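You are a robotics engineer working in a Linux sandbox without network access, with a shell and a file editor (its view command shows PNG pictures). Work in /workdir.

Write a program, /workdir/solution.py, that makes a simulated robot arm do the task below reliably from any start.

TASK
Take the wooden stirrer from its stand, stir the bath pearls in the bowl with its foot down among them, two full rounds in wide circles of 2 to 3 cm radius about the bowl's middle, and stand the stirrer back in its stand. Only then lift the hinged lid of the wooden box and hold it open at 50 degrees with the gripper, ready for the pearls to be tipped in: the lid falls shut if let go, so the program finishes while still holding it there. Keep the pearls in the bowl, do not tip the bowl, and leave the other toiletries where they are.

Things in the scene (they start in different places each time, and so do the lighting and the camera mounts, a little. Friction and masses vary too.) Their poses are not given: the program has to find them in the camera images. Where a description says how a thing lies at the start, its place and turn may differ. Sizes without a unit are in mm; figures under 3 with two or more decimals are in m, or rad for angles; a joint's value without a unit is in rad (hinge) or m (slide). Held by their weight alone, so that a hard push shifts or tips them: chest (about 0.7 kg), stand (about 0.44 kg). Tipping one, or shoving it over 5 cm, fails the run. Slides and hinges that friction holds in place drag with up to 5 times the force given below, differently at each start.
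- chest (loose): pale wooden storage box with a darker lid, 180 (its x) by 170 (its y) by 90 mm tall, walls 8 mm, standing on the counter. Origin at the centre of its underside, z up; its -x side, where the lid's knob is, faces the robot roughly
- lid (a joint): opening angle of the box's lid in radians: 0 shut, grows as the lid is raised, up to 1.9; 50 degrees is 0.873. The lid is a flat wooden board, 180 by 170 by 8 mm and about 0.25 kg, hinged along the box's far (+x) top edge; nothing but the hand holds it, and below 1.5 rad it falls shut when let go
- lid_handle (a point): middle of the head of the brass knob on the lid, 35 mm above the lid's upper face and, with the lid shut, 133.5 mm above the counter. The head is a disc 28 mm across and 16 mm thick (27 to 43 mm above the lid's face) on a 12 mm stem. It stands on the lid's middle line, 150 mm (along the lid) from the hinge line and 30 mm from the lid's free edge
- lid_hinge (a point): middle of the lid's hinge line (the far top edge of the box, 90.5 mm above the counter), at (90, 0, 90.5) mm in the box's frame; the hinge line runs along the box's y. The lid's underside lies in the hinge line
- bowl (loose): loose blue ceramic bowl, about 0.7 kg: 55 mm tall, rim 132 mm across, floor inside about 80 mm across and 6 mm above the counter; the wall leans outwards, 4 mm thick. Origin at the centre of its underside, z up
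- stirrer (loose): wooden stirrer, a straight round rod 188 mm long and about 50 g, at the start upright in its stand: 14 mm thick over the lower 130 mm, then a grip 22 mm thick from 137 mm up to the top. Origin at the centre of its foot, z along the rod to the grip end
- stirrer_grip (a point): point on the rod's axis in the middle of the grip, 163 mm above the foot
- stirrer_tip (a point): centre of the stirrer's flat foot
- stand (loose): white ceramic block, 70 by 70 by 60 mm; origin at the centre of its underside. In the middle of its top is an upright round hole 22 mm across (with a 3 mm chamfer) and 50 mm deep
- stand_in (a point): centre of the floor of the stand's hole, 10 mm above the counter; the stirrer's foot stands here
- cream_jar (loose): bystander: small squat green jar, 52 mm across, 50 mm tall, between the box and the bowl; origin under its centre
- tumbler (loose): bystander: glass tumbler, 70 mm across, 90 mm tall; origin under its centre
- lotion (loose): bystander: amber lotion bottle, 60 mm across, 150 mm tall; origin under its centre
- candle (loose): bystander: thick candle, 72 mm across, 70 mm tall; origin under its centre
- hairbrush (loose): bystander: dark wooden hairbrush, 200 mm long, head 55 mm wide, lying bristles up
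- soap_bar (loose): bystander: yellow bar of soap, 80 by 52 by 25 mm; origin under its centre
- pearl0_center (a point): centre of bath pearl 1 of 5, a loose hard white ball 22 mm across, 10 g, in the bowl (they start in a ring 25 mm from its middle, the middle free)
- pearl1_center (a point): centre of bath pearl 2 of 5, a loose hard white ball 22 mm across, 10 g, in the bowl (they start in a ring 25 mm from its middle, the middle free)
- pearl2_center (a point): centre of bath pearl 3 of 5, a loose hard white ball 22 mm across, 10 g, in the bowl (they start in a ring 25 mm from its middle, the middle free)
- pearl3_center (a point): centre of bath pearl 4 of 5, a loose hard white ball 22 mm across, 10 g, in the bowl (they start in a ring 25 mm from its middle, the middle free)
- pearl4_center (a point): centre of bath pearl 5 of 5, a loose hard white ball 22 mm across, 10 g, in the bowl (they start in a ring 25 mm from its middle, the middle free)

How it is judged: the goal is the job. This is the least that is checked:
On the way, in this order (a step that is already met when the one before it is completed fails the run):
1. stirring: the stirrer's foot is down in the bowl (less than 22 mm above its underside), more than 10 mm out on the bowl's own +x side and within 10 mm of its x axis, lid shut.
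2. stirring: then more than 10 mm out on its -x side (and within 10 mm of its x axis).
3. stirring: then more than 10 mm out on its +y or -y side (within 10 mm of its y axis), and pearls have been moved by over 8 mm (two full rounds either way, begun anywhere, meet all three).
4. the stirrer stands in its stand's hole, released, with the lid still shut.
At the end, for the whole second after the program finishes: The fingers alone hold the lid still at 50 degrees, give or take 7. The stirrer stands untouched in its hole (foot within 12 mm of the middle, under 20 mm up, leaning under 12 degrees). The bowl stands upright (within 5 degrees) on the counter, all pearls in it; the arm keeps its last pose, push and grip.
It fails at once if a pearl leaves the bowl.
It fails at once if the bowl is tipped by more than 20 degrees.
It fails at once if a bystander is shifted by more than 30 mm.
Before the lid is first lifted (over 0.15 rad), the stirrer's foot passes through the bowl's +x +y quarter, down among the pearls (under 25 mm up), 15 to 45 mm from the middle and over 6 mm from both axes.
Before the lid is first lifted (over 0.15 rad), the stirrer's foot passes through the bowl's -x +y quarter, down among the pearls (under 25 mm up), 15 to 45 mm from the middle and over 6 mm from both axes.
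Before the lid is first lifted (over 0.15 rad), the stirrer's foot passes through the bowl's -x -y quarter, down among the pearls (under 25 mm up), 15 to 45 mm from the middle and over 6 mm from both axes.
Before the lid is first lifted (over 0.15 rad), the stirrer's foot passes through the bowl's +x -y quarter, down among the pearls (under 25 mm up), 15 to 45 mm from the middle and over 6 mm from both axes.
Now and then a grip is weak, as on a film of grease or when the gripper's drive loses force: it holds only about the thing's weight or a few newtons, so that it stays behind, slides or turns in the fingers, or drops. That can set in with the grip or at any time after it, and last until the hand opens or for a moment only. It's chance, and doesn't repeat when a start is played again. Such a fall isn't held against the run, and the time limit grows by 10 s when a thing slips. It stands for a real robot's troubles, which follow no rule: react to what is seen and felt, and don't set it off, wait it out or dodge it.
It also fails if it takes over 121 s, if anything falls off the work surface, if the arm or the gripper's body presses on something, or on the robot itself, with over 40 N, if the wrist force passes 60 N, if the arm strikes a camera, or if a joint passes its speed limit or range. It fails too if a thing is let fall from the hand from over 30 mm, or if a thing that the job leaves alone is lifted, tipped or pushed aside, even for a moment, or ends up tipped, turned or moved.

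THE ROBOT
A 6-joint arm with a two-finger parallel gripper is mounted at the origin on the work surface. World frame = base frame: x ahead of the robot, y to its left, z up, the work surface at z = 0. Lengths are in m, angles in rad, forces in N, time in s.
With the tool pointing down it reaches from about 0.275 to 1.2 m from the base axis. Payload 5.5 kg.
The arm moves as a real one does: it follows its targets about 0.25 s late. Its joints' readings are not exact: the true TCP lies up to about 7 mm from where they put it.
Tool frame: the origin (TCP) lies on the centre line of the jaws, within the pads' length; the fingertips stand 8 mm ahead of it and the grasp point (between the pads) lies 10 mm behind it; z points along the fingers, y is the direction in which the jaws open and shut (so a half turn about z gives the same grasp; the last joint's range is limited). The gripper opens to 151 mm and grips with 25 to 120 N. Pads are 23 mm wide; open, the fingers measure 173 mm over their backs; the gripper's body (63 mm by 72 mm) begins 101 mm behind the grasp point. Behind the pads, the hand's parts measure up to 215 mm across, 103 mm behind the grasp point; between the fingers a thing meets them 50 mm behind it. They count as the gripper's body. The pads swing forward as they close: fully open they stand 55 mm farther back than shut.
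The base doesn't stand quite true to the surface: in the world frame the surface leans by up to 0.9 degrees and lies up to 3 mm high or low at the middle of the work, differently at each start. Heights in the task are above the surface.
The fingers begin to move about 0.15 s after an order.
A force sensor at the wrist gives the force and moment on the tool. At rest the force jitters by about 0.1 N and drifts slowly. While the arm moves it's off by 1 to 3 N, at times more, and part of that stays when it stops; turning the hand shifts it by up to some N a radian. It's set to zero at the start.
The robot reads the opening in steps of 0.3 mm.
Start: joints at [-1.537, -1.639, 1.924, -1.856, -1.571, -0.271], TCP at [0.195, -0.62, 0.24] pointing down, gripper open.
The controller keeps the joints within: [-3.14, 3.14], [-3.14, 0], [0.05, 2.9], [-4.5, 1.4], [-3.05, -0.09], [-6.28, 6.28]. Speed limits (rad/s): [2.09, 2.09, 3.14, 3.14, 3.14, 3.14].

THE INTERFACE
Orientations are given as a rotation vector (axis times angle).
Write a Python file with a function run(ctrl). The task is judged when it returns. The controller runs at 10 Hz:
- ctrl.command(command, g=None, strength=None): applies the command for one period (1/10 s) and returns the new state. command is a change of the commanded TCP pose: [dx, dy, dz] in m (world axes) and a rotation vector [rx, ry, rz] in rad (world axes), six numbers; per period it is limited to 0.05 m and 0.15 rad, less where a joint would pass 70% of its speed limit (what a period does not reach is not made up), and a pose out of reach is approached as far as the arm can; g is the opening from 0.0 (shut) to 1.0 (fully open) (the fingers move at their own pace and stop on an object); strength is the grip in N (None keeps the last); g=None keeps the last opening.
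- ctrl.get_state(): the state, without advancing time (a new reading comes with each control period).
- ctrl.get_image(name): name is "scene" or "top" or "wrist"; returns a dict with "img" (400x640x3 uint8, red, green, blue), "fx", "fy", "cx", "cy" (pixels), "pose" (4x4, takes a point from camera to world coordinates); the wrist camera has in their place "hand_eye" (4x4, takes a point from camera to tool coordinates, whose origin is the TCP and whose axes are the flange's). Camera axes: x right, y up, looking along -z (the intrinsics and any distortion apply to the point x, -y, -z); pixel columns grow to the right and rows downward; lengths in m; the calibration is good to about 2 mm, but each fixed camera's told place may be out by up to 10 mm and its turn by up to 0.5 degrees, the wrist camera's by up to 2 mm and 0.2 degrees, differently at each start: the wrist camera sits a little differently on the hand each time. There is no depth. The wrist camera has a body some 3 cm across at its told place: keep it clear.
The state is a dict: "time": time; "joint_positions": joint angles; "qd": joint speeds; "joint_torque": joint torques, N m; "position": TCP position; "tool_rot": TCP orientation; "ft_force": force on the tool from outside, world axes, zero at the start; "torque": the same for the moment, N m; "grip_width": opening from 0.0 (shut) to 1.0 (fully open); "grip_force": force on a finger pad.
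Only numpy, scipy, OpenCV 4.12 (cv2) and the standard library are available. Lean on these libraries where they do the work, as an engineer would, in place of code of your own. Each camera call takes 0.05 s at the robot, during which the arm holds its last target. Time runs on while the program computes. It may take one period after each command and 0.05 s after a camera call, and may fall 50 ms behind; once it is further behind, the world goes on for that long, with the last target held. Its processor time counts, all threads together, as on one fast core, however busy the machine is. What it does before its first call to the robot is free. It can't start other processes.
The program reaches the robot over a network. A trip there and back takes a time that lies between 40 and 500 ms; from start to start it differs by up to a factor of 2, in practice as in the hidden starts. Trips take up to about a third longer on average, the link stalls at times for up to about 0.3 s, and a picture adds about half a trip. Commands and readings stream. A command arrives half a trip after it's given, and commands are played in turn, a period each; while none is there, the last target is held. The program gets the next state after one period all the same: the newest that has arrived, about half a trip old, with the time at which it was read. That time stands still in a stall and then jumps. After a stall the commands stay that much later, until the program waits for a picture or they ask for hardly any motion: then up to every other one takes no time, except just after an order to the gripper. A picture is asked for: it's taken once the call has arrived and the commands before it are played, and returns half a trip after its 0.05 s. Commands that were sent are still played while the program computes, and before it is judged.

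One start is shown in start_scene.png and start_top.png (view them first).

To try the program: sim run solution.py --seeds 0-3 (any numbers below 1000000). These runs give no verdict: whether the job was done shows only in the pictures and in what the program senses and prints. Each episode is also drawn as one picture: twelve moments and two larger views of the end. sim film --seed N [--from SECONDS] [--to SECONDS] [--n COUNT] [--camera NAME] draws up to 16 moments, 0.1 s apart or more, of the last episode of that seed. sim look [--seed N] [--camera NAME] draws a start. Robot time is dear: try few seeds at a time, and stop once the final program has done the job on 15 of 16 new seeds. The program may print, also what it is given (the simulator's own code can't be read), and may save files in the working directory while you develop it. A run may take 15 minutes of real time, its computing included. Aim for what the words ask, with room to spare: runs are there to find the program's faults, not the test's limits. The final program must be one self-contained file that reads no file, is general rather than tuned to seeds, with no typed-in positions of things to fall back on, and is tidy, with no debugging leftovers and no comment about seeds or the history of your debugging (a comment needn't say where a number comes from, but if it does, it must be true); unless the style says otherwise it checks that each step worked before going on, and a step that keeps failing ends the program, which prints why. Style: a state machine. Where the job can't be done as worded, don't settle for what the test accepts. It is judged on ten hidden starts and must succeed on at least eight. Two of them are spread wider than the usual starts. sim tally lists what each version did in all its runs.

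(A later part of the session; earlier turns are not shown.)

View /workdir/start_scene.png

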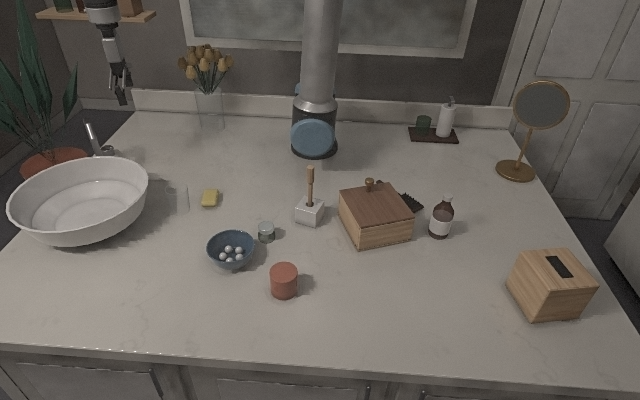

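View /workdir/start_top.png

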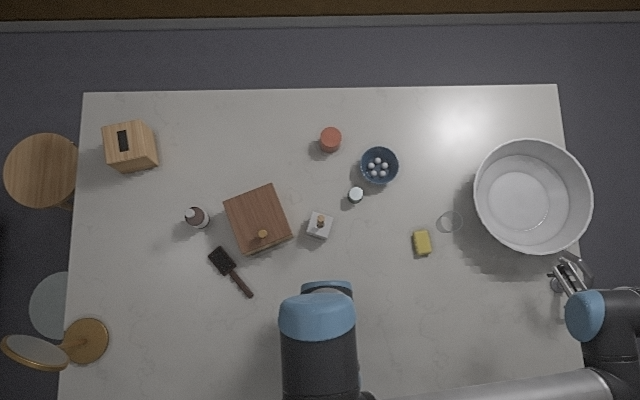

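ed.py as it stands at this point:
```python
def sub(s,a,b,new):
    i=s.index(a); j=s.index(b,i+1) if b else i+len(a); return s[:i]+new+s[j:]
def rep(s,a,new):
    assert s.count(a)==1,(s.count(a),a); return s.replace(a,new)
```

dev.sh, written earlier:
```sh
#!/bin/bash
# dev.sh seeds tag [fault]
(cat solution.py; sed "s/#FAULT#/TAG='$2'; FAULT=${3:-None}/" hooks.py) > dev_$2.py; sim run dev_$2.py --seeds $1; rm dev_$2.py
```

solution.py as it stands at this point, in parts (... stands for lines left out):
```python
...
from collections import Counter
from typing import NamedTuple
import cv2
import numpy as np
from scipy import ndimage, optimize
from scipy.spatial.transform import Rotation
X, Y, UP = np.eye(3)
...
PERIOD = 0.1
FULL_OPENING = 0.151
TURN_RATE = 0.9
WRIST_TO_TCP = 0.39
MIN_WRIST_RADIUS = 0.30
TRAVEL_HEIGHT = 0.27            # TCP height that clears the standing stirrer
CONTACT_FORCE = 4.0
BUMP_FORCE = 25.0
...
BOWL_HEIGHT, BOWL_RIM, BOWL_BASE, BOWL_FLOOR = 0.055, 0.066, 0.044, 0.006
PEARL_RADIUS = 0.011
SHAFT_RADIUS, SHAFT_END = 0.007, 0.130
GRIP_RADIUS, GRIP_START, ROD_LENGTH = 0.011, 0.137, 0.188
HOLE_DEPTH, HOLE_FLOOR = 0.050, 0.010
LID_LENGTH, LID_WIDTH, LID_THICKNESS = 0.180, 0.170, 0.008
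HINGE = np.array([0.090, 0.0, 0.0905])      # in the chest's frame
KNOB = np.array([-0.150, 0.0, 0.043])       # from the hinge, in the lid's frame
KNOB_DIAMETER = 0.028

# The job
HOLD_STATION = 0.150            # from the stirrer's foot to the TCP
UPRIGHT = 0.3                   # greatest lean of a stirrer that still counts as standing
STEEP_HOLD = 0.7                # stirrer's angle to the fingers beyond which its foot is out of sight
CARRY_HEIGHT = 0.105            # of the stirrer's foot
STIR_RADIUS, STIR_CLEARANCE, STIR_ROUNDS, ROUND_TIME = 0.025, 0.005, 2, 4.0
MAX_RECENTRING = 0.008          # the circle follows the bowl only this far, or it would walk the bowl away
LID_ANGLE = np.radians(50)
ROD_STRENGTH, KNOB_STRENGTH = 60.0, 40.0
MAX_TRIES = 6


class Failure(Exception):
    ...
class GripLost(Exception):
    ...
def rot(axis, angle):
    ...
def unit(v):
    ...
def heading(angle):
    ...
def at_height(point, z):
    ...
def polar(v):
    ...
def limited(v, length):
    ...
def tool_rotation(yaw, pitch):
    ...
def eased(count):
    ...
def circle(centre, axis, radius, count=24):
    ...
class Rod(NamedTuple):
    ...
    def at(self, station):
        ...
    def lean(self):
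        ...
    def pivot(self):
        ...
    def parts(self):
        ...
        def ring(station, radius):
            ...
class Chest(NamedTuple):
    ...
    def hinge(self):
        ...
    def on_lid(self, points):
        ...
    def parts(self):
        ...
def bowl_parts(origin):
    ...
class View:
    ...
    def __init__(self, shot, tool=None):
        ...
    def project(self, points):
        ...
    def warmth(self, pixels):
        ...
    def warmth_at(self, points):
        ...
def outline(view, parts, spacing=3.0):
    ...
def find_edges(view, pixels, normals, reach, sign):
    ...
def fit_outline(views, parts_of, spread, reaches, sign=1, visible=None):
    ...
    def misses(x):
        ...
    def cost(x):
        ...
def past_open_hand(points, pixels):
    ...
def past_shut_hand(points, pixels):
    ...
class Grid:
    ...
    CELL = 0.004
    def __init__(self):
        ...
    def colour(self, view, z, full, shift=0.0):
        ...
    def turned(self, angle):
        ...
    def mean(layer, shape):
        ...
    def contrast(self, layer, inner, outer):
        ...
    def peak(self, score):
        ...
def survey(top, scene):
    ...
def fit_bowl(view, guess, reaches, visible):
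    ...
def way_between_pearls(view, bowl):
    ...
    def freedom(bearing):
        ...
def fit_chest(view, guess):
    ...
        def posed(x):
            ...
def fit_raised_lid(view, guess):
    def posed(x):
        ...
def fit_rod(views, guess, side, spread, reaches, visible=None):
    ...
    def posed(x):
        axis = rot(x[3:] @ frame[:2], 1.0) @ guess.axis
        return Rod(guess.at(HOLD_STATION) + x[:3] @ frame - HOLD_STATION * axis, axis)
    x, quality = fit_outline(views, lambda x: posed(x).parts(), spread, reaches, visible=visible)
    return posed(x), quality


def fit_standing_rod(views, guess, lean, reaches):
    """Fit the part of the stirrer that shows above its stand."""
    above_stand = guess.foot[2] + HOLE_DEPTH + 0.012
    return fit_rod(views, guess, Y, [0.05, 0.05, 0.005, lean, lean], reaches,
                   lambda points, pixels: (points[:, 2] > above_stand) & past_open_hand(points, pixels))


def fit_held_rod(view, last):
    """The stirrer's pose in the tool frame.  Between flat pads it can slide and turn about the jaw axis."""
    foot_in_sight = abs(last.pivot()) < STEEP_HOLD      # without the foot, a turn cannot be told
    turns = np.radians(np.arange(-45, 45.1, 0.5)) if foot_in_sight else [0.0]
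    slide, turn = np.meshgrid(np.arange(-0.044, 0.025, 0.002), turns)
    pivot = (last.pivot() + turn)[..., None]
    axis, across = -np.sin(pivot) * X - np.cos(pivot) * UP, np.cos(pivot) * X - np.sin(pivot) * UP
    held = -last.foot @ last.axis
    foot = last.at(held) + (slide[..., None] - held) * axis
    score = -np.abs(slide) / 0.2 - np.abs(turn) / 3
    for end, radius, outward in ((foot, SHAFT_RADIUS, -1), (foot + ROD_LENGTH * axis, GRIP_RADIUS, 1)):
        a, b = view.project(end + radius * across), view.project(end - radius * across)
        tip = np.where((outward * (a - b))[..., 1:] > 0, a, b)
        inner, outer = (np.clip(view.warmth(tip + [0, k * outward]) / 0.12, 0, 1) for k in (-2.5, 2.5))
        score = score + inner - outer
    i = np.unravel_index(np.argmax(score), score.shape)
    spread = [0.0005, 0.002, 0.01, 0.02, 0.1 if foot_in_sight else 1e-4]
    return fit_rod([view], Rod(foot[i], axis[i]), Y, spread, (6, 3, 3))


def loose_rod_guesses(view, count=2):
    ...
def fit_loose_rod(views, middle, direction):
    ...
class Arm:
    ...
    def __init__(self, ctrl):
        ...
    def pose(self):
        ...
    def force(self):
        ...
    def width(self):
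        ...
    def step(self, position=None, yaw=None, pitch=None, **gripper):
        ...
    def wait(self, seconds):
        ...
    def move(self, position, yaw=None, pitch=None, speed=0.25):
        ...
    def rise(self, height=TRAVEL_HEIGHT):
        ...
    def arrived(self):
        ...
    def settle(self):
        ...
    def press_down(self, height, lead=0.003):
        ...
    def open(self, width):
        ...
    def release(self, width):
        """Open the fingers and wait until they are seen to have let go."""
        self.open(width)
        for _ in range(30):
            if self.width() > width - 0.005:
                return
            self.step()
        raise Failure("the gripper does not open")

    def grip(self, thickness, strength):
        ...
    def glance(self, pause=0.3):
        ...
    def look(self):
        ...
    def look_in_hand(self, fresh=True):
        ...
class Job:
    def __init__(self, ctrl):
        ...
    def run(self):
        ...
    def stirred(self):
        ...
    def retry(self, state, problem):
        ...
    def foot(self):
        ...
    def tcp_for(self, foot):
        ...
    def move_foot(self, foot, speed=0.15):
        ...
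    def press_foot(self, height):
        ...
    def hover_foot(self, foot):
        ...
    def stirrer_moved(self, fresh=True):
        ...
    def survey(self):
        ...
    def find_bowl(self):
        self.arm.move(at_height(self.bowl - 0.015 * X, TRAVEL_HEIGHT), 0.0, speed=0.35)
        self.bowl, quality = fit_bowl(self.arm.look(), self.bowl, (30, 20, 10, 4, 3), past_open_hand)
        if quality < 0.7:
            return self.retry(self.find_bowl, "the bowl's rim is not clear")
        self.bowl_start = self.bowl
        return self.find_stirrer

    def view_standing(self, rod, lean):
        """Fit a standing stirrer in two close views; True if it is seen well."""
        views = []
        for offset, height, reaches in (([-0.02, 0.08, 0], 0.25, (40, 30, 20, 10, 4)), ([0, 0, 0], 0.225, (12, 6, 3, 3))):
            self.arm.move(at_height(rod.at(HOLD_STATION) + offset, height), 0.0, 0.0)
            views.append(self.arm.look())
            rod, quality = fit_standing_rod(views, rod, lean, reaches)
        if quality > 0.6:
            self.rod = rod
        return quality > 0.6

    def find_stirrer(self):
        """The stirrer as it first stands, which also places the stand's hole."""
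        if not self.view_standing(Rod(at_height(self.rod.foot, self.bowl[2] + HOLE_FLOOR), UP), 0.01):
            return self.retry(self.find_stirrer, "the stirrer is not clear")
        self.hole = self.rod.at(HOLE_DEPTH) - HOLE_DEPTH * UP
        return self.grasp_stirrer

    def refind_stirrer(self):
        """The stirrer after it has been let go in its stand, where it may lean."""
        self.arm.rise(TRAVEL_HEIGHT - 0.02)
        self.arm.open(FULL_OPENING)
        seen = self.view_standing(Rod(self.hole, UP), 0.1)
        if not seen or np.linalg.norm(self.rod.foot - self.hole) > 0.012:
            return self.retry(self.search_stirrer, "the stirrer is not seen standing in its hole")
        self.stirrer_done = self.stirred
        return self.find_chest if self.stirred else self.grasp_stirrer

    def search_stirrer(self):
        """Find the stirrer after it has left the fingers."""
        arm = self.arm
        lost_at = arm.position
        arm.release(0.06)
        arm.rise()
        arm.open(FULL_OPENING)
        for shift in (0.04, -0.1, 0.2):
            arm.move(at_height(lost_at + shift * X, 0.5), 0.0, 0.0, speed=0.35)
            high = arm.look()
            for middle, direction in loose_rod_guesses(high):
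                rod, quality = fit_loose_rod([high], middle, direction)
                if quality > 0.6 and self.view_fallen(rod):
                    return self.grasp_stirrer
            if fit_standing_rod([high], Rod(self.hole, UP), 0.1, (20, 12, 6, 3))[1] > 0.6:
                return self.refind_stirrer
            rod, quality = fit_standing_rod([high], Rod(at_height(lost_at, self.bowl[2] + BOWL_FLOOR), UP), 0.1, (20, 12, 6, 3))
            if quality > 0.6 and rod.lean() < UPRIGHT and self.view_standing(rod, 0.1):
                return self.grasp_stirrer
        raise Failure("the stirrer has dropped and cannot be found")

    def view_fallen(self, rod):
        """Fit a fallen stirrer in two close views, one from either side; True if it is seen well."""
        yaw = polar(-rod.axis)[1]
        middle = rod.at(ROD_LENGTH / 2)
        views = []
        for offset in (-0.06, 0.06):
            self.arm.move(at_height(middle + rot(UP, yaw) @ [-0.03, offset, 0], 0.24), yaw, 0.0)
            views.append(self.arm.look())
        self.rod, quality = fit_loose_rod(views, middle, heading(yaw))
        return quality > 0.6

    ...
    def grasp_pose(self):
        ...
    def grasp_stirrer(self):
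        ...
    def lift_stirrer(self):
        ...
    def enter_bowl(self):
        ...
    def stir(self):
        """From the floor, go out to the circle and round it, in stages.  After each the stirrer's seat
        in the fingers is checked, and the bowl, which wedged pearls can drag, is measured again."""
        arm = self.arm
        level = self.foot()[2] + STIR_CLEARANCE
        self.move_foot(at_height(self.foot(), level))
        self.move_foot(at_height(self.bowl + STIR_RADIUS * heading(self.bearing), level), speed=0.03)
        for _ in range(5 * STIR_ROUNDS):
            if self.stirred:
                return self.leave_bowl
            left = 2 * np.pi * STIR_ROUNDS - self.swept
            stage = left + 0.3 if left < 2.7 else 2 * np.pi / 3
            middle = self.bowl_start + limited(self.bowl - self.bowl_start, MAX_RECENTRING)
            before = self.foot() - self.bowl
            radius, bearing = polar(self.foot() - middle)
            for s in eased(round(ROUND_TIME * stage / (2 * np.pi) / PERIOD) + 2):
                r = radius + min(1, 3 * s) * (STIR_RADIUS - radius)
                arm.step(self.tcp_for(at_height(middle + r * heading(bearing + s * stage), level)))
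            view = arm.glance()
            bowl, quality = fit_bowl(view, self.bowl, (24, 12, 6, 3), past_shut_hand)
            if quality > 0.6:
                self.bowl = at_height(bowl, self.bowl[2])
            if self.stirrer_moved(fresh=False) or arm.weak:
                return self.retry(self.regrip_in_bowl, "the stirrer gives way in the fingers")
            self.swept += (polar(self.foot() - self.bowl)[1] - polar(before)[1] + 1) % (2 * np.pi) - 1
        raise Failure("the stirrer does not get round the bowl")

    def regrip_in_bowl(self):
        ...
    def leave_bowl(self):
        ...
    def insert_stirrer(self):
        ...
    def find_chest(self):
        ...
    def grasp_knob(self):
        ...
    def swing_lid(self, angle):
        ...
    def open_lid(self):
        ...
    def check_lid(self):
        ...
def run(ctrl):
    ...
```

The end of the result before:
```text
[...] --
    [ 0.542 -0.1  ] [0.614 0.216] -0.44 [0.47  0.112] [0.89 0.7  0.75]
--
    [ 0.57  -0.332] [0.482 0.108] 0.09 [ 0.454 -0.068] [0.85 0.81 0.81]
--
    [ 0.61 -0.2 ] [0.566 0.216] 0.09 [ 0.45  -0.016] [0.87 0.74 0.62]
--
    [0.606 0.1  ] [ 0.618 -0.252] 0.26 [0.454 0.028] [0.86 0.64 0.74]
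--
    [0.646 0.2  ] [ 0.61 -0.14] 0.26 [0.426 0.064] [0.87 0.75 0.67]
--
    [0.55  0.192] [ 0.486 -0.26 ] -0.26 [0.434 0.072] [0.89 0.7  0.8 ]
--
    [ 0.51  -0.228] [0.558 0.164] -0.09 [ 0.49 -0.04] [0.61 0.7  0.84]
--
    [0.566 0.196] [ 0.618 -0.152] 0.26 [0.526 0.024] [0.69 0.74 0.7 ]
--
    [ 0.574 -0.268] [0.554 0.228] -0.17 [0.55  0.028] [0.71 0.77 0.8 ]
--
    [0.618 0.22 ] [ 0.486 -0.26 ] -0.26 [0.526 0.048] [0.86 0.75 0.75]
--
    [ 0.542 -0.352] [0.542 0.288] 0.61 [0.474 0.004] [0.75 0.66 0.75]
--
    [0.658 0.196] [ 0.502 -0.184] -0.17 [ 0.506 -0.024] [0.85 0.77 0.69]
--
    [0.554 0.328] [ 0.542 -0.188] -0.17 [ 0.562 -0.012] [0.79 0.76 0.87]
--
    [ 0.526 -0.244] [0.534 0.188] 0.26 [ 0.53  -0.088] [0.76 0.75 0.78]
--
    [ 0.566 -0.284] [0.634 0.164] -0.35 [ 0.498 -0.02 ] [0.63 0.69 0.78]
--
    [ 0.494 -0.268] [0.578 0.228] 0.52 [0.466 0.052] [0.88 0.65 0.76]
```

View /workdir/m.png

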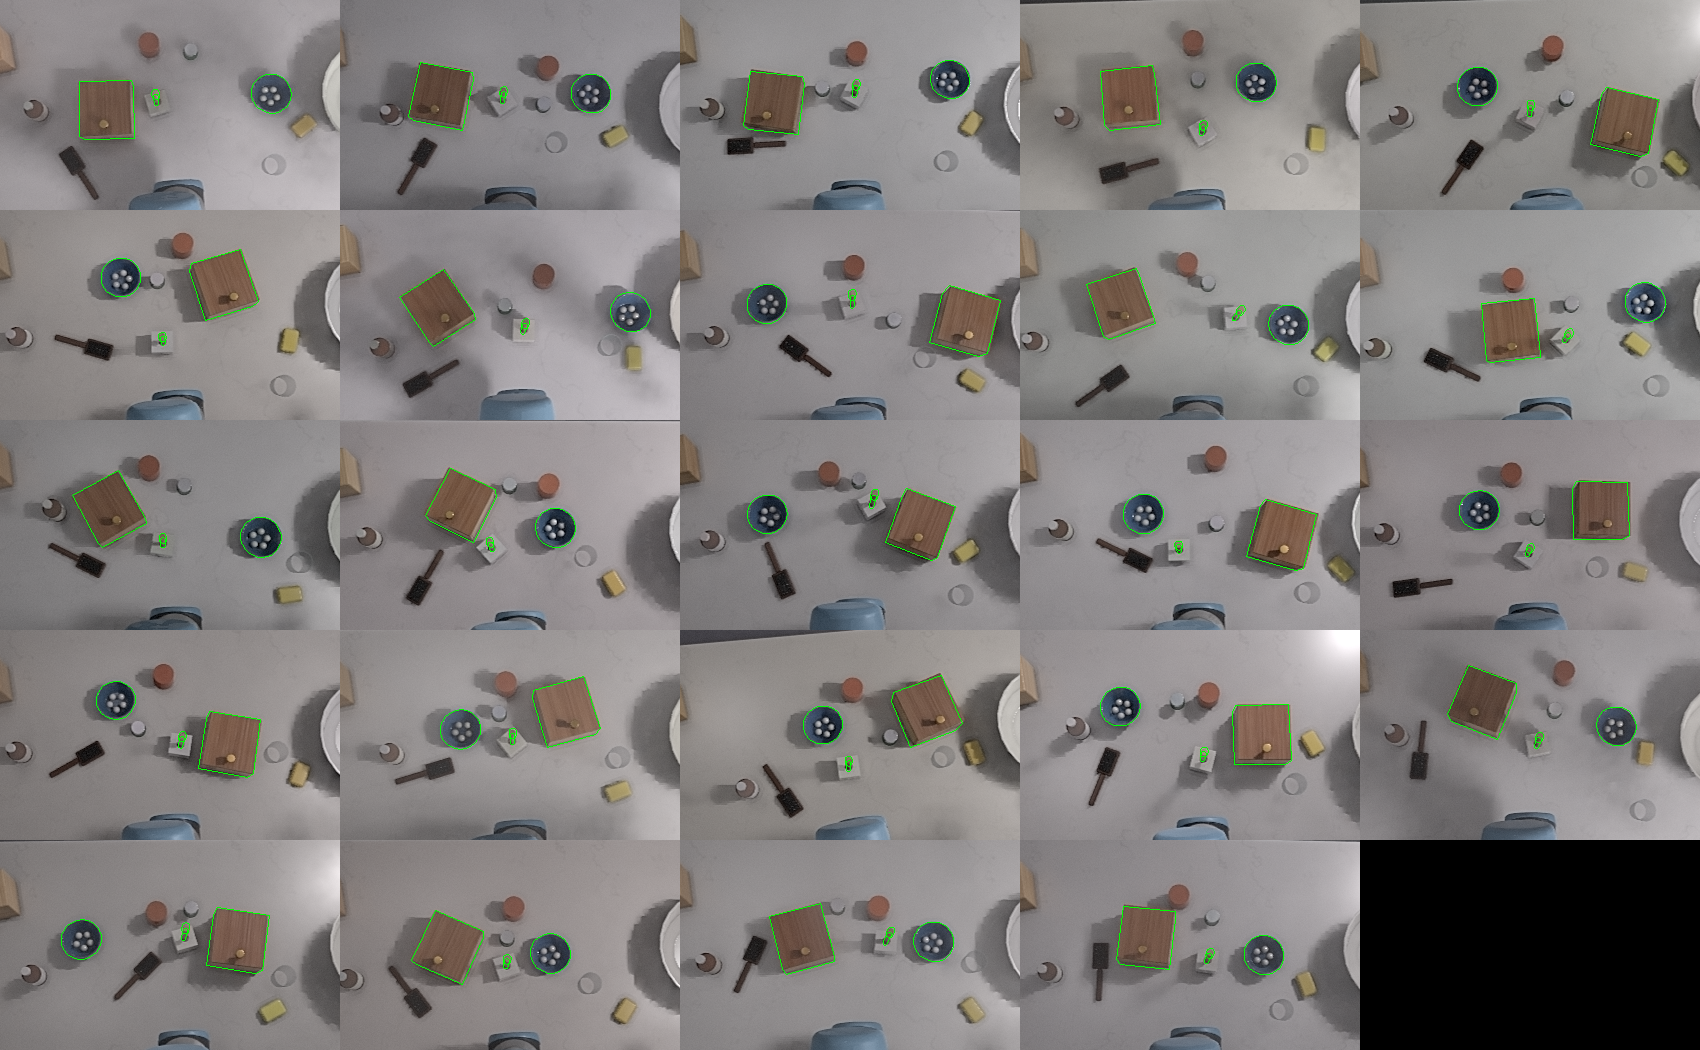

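```bash
cd /workdir; python3 - <<'E'
from ed import *
s=open('solution.py').read()
s=rep(s,"= 0.025, 0.005, 2, 4.0","= 0.0245, 0.005, 2, 4.0")
s=rep(s,"MAX_RECENTRING = 0.008","MAX_RECENTRING = 0.005")
s=sub(s,"        self.bowl, quality = fit_bowl(self.arm.look()","        return self.find_stirrer",'''        bowl, quality = fit_bowl(self.arm.look(), self.bowl, (30, 20, 10, 4, 3), past_open_hand)
        if quality < 0.7:
            return self.retry(self.find_bowl, "the bowl's rim is not clear")
        # The top camera errs for the other things much as it does for the bowl.
        error = bowl - self.bowl
        self.rod = Rod(self.rod.foot + error, UP)
        self.chest = Chest(self.chest.origin + error, self.chest.yaw)
        self.bowl = self.bowl_start = bowl
''')
s=rep(s,"self.view_standing(Rod(at_height(self.rod.foot, self.bowl[2] + HOLE_FLOOR), UP), 0.01)","self.view_standing(self.rod, 0.01)")
s=sub(s,"def fit_standing_rod(","def fit_held_rod(",'''def fit_standing_rod(views, guess, lean):
    """Fit the part of the stirrer that shows above its stand, from nearby starts too if need be."""
    def visible(points, pixels):
        return (points[:, 2] > guess.foot[2] + HOLE_DEPTH + 0.012) & past_open_hand(points, pixels)

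    fits = []
    for shift in [0.0, *circle(0.0, UP, 0.022, 6)]:
        fits.append(fit_rod(views, Rod(guess.foot + shift, guess.axis), Y, [0.05, 0.05, 0.005, lean, lean],
                            (20, 12, 6, 3, 3), visible))
        if fits[-1][1] > 0.85:
            break
    return max(fits, key=lambda f: f[1])


''')
s=sub(s,"        for offset, height, reaches in","        if quality > 0.6:",'''        for offset, height in (([-0.02, 0.08, 0], 0.25), ([0, 0, 0], 0.225)):
            self.arm.move(at_height(rod.at(HOLD_STATION) + offset, height), 0.0, 0.0)
            views.append(self.arm.look())
            rod, quality = fit_standing_rod(views, Rod(at_height(rod.foot, level), rod.axis), lean)
''')
s=rep(s,"        views = []\n        for offset, height","        views, level = [], rod.foot[2]\n        for offset, height")
s=s.replace(", 0.1, (20, 12, 6, 3))",", 0.1)")
s=rep(s,"if self.width() > width - 0.005:","if abs(self.width() - width) < 0.005:")
s=rep(s,"Open the fingers and wait until they are seen to have let go.","Set the opening and wait until the fingers are seen to be there.")
s=rep(s,"np.linalg.norm(self.rod.foot - self.hole) > 0.012","np.linalg.norm(self.rod.foot - self.hole) > 0.014 or self.rod.lean() > 0.21")
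open('solution.py','w').write(s)
E
./dev.sh 9 c "('stir',42,34,7)" > o1 & ./dev.sh 10 d "('lift_stirrer',3,25,5)" > o2 & ./dev.sh 11 e "('insert_stirrer',9,30,6)" >o3 & ./dev.sh 12 f "('open_lid',25,'flag')" >o4 ; wait; cat o1 o2 o3 o4 | grep -v fit_bowl
```

```text
seed 9: ran (121.06 s, 1.61 s of it while the program computed)
  peaks (forces smoothed over 0.04 s; joint_speed as a share of its limit): {'wrist_N': 28.02, 'joint_speed': 0.49}
  printed:
    [0.0] survey
    [1.3] find_bowl
          maxF 3.8
    [5.0] find_stirrer
          fit_standing_rod [540.2 -64.6   4.5] ax [0.002 0.002 1.   ] q=0.93
          fit_standing_rod [540.9 -62.5  12.8] ax [0.012 0.006 1.   ] q=0.86
    [8.8] grasp_stirrer
          maxF 11.9
    [11.9] lift_stirrer
          fit_held_rod [ -3.3   1.1 151.8] piv -1.1 q=0.73
          fit_held_rod [ -1.1   1.5 153.5] piv -0.1 q=0.78
          maxF 7.1
    [13.9] enter_bowl
          fit_held_rod [ -1.    1.4 154.6] piv 0.1 q=0.93
          way_between_pearls (array([2., 0., 0.]), 48)
          fit_held_rod [ -1.1   1.2 154.4] piv 0.1 q=0.85
          press 6.2 above limit [-0.8312  0.1481  7.192 ]
          maxF 6.4
    [20.9] stir
          fit_held_rod [  0.1   1.4 155.8] piv 0.7 q=0.94
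      FAULT ('stir', 42, 34, 7)
          fit_held_rod [  4.8   2.6 163.4] piv 1.8 q=0.20
          maxF 19.4
    26.8 s: the stirrer slipped out of the fingers; next: search_stirrer
    [26.8] search_stirrer
          loose_rod_guesses [(array([0.758, 0.116, 0.025]), array([-0.9781,  0.2079,  0.    ])), (array([0.854, 0.088, 0.025]), array([-0.9511,  0.309 ,  0.    ]))]
          fit_loose_rod [674.8 137.9  45.2] ax [ 0.937 -0.25  -0.246] q=1.00
          fit_loose_rod [680.1 140.9  70.9] ax [ 0.909 -0.246 -0.337] q=1.00
          maxF 3.1
    [37.1] grasp_stirrer
          press 3.0 above limit [-0.3915  0.0431  5.0513]
          maxF 17.6
    [44.9] lift_stirrer
          fit_held_rod [135.4   0.5  74.8] piv 61.0 q=0.74
          maxF 3.9
    [52.4] insert_stirrer
          fit_held_rod [137.6   1.2  76.2] piv 61.0 q=0.85
          fit_held_rod [138.2   1.1  77. ] piv 61.0 q=0.84
          press 0.0 above limit None
          fit_held_rod [137.9   1.3  76.6] piv 61.0 q=0.83
          press 12.5 above limit [0.3889 0.4442 9.5963]
          maxF 27.6
    [63.9] refind_stirrer
          fit_standing_rod [539.1 -66.4   9.3] ax [0.008 0.031 0.999] q=0.95
          fit_standing_rod [539.1 -61.9  10.9] ax [0.015 0.012 1.   ] q=0.87
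    [68.8] grasp_stirrer
          maxF 7.1
    [71.8] lift_stirrer
          fit_held_rod [ -2.3   1.5 153. ] piv -0.8 q=0.88
          fit_held_rod [  0.1   2.  154.5] piv 0.2 q=0.89
          maxF 7.3
    [73.8] enter_bowl
          fit_held_rod [ -0.1   1.5 154.7] piv 0.2 q=0.96
          way_between_pearls (array([0., 0., 0.]), 52)
          fit_held_rod [ -0.3   1.8 154.6] piv 0.1 q=0.99
          press 3.1 above limit [-0.3721 -0.3829  7.5096]
          maxF 11.3
    [81.5] stir
          fit_held_rod [ -1.6   1.3 154.8] piv -0.3 q=0.86
          fit_held_rod [ -1.    1.8 155.2] piv -0.0 q=0.94
          fit_held_rod [ -2.3   1.9 154.8] piv -0.5 q=0.94
          fit_held_rod [ -0.6   1.4 155.3] piv 0.1 q=0.89
          fit_held_rod [  0.1   1.6 155.8] piv 0.4 q=0.93
          maxF 19.4
    [94.1] leave_bowl
          fit_held_rod [ -1.1   1.7 154.6] piv -0.1 q=0.96
    [96.0] insert_stirrer
          fit_held_rod [ -0.6   1.7 154.6] piv 0.0 q=0.93
          fit_held_rod [  0.1   1.8 155. ] piv 0.3 q=0.93
          press 0.0 above limit None
          fit_held_rod [ -0.9   1.6 154.6] piv -0.1 q=0.95
          press 0.0 above limit None
    [106.7] refind_stirrer
          fit_standing_rod [538.5 -66.1   9.1] ax [0.019 0.023 1.   ] q=0.97
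          fit_standing_rod [539.4 -62.   10.4] ax [0.019 0.004 1.   ] q=0.90
    [110.8] find_chest
          fit_chest [ 0.5794 -0.2797  0.0043] -0.107 q=1.00
          maxF 3.0
    [114.4] grasp_knob
          maxF 9.5
    [117.5] open_lid
          maxF 10.0
    Stopped: dev time.
    /workdir/data/r_533_c.pkl
seed 9 drawn, picture: /workdir/pics/film_41_9.png
1 run
seed 10: ran (76.25 s, 0.28 s of it while the program computed)
  peaks (forces smoothed over 0.04 s; joint_speed as a share of its limit): {'wrist_N': 25.12, 'joint_speed': 0.31}
  printed:
    [0.0] survey
    [1.4] find_bowl
    [4.1] find_stirrer
          fit_standing_rod [559.4 -86.3   5.2] ax [ 0.007 -0.001  1.   ] q=0.98
          fit_standing_rod [559.  -86.3   6.6] ax [0.011 0.001 1.   ] q=0.99
    [8.3] grasp_stirrer
          maxF 7.5
    [11.4] lift_stirrer
      FAULT ('lift_stirrer', 3, 25, 5)
          fit_held_rod [ -5.6  -2.5 161.7] piv -1.9 q=1.00
          press 15.4 above limit [-0.8603  1.3891  6.8246]
    14.0 s: the grip on the stirrer is weak; next: refind_stirrer
          maxF 25.4
    [14.0] refind_stirrer
          fit_standing_rod [558.5 -88.    5.7] ax [0.019 0.005 1.   ] q=0.97
          fit_standing_rod [559.5 -85.6   8.2] ax [ 0.017 -0.003  1.   ] q=0.98
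    [18.0] grasp_stirrer
          maxF 7.6
    [21.1] lift_stirrer
          fit_held_rod [ -4.2  -1.4 147.6] piv -1.6 q=0.93
          fit_held_rod [ -1.6  -1.  149.6] piv -0.4 q=0.93
          maxF 7.7
    [23.1] enter_bowl
          fit_held_rod [ -1.   -1.4 149.6] piv -0.2 q=0.96
          way_between_pearls (array([2., 0., 0.]), 84)
          fit_held_rod [ -1.   -1.  149.6] piv -0.2 q=0.94
          press 4.4 above limit [-0.4541  0.9757  7.7928]
          maxF 10.5
    [31.0] stir
          fit_held_rod [  0.5  -1.9 149.6] piv 0.4 q=0.99
          fit_held_rod [ -1.1  -1.1 149.5] piv -0.2 q=0.99
          fit_held_rod [ -1.3  -1.  149.4] piv -0.3 q=0.99
          fit_held_rod [  0.3  -1.9 149.5] piv 0.3 q=0.98
          fit_held_rod [ -1.2  -0.9 149.6] piv -0.2 q=0.96
          fit_held_rod [ -0.8  -0.6 149.7] piv -0.1 q=0.95
          maxF 21.6
    [45.8] leave_bowl
          fit_held_rod [ -1.3  -0.8 149.4] piv -0.3 q=0.95
    [47.8] insert_stirrer
          fit_held_rod [ -2.   -1.  149.9] piv -0.5 q=0.93
          fit_held_rod [ -1.7  -0.9 150. ] piv -0.4 q=0.94
          press 0.0 above limit None
          fit_held_rod [ -2.2  -0.9 149.7] piv -0.6 q=0.93
          press 8.1 above limit [-0.0552  0.6156  6.9066]
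          maxF 21.5
    [58.1] refind_stirrer
          fit_standing_rod [557.5 -89.6   5.7] ax [0.022 0.01  1.   ] q=1.00
          fit_standing_rod [558.7 -87.3   8.5] ax [0.017 0.001 1.   ] q=0.99
    [61.9] find_chest
          fit_chest [0.5958 0.2125 0.0035] -0.147 q=1.00
    [65.9] grasp_knob
          maxF 10.7
    [69.2] open_lid
          maxF 11.1
    [73.5] check_lid
          fit_raised_lid [4.4817 0.7211 1.5793] 48.7 knob [ 0.9089 -1.3828 -9.9072] q=0.95
    Done: the lid is held at 48.7 degrees.
          maxF 4.1
    /workdir/data/r_977_d.pkl
seed 10 drawn, picture: /workdir/pics/film_43_10.png
1 run
seed 11: stopped at 65.50 s: the force at the wrist passed 60 N (65.5 s, 2.12 s of it while the program computed)
  peaks (forces smoothed over 0.04 s; joint_speed as a share of its limit): {'wrist_N': 60.82, 'joint_speed': 0.37}
  printed:
    [0.0] survey
    [1.1] find_bowl
          maxF 5.5
    [4.4] find_stirrer
          fit_standing_rod [ 449.7 -102.6    2.6] ax [-0.002  0.008  1.   ] q=0.97
          fit_standing_rod [ 450.9 -101.5    8.1] ax [0.001 0.012 1.   ] q=0.99
    [8.4] grasp_stirrer
          maxF 8.4
    [11.3] lift_stirrer
          fit_held_rod [ -1.8   1.5 151. ] piv -0.5 q=0.86
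          fit_held_rod [  1.    2.  152.6] piv 0.6 q=0.88
          maxF 8.6
    [13.3] enter_bowl
    14.1 s: the stirrer slipped out of the fingers; next: search_stirrer
    [14.1] search_stirrer
          loose_rod_guesses [(array([0.398, 0.168, 0.025]), array([0.309 , 0.9511, 0.    ])), (array([0.51 , 0.228, 0.025]), array([-0.9511,  0.309 ,  0.    ]))]
          fit_loose_rod [351.7  98.3 -15.7] ax [0.49  0.706 0.512] q=0.52
          fit_loose_rod [438.1 221.8  91. ] ax [ 0.909 -0.171 -0.38 ] q=0.53
          fit_standing_rod [441.4 -99.1   7.5] ax [0.063 0.007 0.998] q=1.00
    [17.4] refind_stirrer
          fit_standing_rod [ 449.3 -106.     4.7] ax [0.01 0.02 1.  ] q=1.00
          fit_standing_rod [ 453.1 -101.9   12.9] ax [0.003 0.013 1.   ] q=0.94
    [22.5] grasp_stirrer
          maxF 7.8
    [25.5] lift_stirrer
          fit_held_rod [ -3.8   1.2 152.8] piv -1.3 q=0.84
          fit_held_rod [ -0.    1.7 155. ] piv 0.3 q=0.80
          maxF 8.2
    [27.4] enter_bowl
          fit_held_rod [ -0.2   2.  155.7] piv 0.3 q=0.83
          way_between_pearls (array([2., 0., 0.]), 56)
          fit_held_rod [ -0.2   2.  156.1] piv 0.4 q=0.96
          press 9.3 above limit [-0.2392  0.9461  6.0799]
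          maxF 9.7
    [33.4] stir
          fit_held_rod [  1.4   1.2 156.1] piv 0.9 q=0.89
          fit_held_rod [ -1.3   1.3 155.5] piv -0.1 q=0.86
          fit_held_rod [  0.2   1.4 156.3] piv 0.5 q=0.89
          fit_held_rod [  1.    1.2 155.9] piv 0.8 q=0.89
          fit_held_rod [ -1.6   1.6 155.5] piv -0.2 q=0.86
          fit_held_rod [ -0.8   1.9 156. ] piv 0.2 q=0.94
          maxF 18.2
    [47.7] leave_bowl
          fit_held_rod [ -0.6   1.7 155.8] piv 0.2 q=0.93
    [49.6] insert_stirrer
      FAULT ('insert_stirrer', 9, 30, 6)
          fit_held_rod [ -7.2   1.6 157.5] piv -2.4 q=0.09
    51.9 s: the stirrer slipped out of the fingers; next: search_stirrer
    [51.9] search_stirrer
          loose_rod_guesses [(array([ 0.346, -0.208,  0.025]), array([-0.7431,  0.6691,  0.    ])), (array([0.586, 0.104, 0.025]), array([0.309 , 0.9511, 0.    ]))]
          fit_loose_rod [ 408.6 -276.2   11.1] ax [-0.721  0.692 -0.038] q=1.00
          fit_loose_rod [ 408.4 -274.8    6.1] ax [-0.709  0.705  0.018] q=1.00
    [60.4] grasp_stirrer
          maxF 35.7
seed 11 drawn, picture: /workdir/pics/film_42_11.png
1 run
seed 12: ran (83.75 s, 0.33 s of it while the program computed)
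  peaks (forces smoothed over 0.04 s; joint_speed as a share of its limit): {'wrist_N': 23.9, 'joint_speed': 0.62}
  printed:
    [0.0] survey
    [1.3] find_bowl
          maxF 3.8
    [5.5] find_stirrer
          fit_standing_rod [564.7 -34.6   7.8] ax [-0.008  0.007  1.   ] q=0.98
          fit_standing_rod [566.4 -33.2  14.7] ax [-0.008  0.013  1.   ] q=0.96
    [9.4] grasp_stirrer
          maxF 14.0
    [12.5] lift_stirrer
          fit_held_rod [ -2.3  -0.1 149.5] piv -0.7 q=0.87
          fit_held_rod [  1.   -0.3 151.4] piv 0.6 q=0.92
          maxF 7.9
    [14.6] enter_bowl
          fit_held_rod [  1.6   0.  152.1] piv 0.9 q=0.89
          way_between_pearls (array([3., 0., 0.]), 24)
          fit_held_rod [  1.4   0.1 152.3] piv 0.9 q=0.88
          press 8.4 above limit [-0.6564  0.3228  6.2111]
          maxF 7.8
    [22.4] stir
          fit_held_rod [  3.3  -0.1 152.4] piv 1.5 q=0.92
          fit_held_rod [  1.5  -0.1 152.4] piv 0.9 q=0.92
          fit_held_rod [  0.6   0.3 152.3] piv 0.6 q=0.86
          fit_held_rod [  1.4   0.4 152.9] piv 1.0 q=0.88
          fit_held_rod [ -1.    0.  152.2] piv 0.1 q=0.88
          fit_held_rod [ -0.7   0.4 152.3] piv 0.2 q=0.90
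          maxF 22.7
    [37.5] leave_bowl
          fit_held_rod [  0.7   0.1 152.6] piv 0.7 q=0.92
    [39.5] insert_stirrer
          fit_held_rod [  0.3  -0.1 152.5] piv 0.6 q=0.87
          fit_held_rod [  0.8  -0.2 152.7] piv 0.8 q=0.88
          press 0.0 above limit None
          fit_held_rod [  0.7  -0.1 152.6] piv 0.8 q=0.89
          press 3.8 above limit [-1.1899  1.2131  9.1629]
          maxF 24.6
    [51.6] refind_stirrer
          fit_standing_rod [563.3 -35.6   9.2] ax [-0.008  0.025  1.   ] q=0.98
          fit_standing_rod [565.2 -33.6   7.5] ax [-0.02   0.012  1.   ] q=0.86
          maxF 3.1
    [55.4] find_chest
          fit_chest [ 0.59   -0.2429  0.007 ] -0.046 q=1.00
    [59.1] grasp_knob
          maxF 10.9
    [62.3] open_lid
      FAULT ('open_lid', 25, 'flag')
          maxF 11.5
    [64.8] check_lid
          fit_raised_lid [ 2.1064 -1.3048  2.6946] 29.6 knob [-0.5419  1.2954 -7.6621] q=0.93
    70.1 s: the knob gives way in the fingers; next: find_chest
    [70.1] find_chest
          fit_chest [ 0.5906 -0.2431  0.007 ] -0.042 q=1.00
    [73.3] grasp_knob
          maxF 11.6
    [76.7] open_lid
          maxF 11.8
    [81.0] check_lid
          fit_raised_lid [ 2.5172 -1.2703  1.833 ] 48.6 knob [-0.5035  1.4299 -8.2472] q=0.89
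    Done: the lid is held at 48.6 degrees.
          maxF 3.9
    /workdir/data/r_955_f.pkl
seed 12 drawn, picture: /workdir/pics/film_44_12.png
1 run
```

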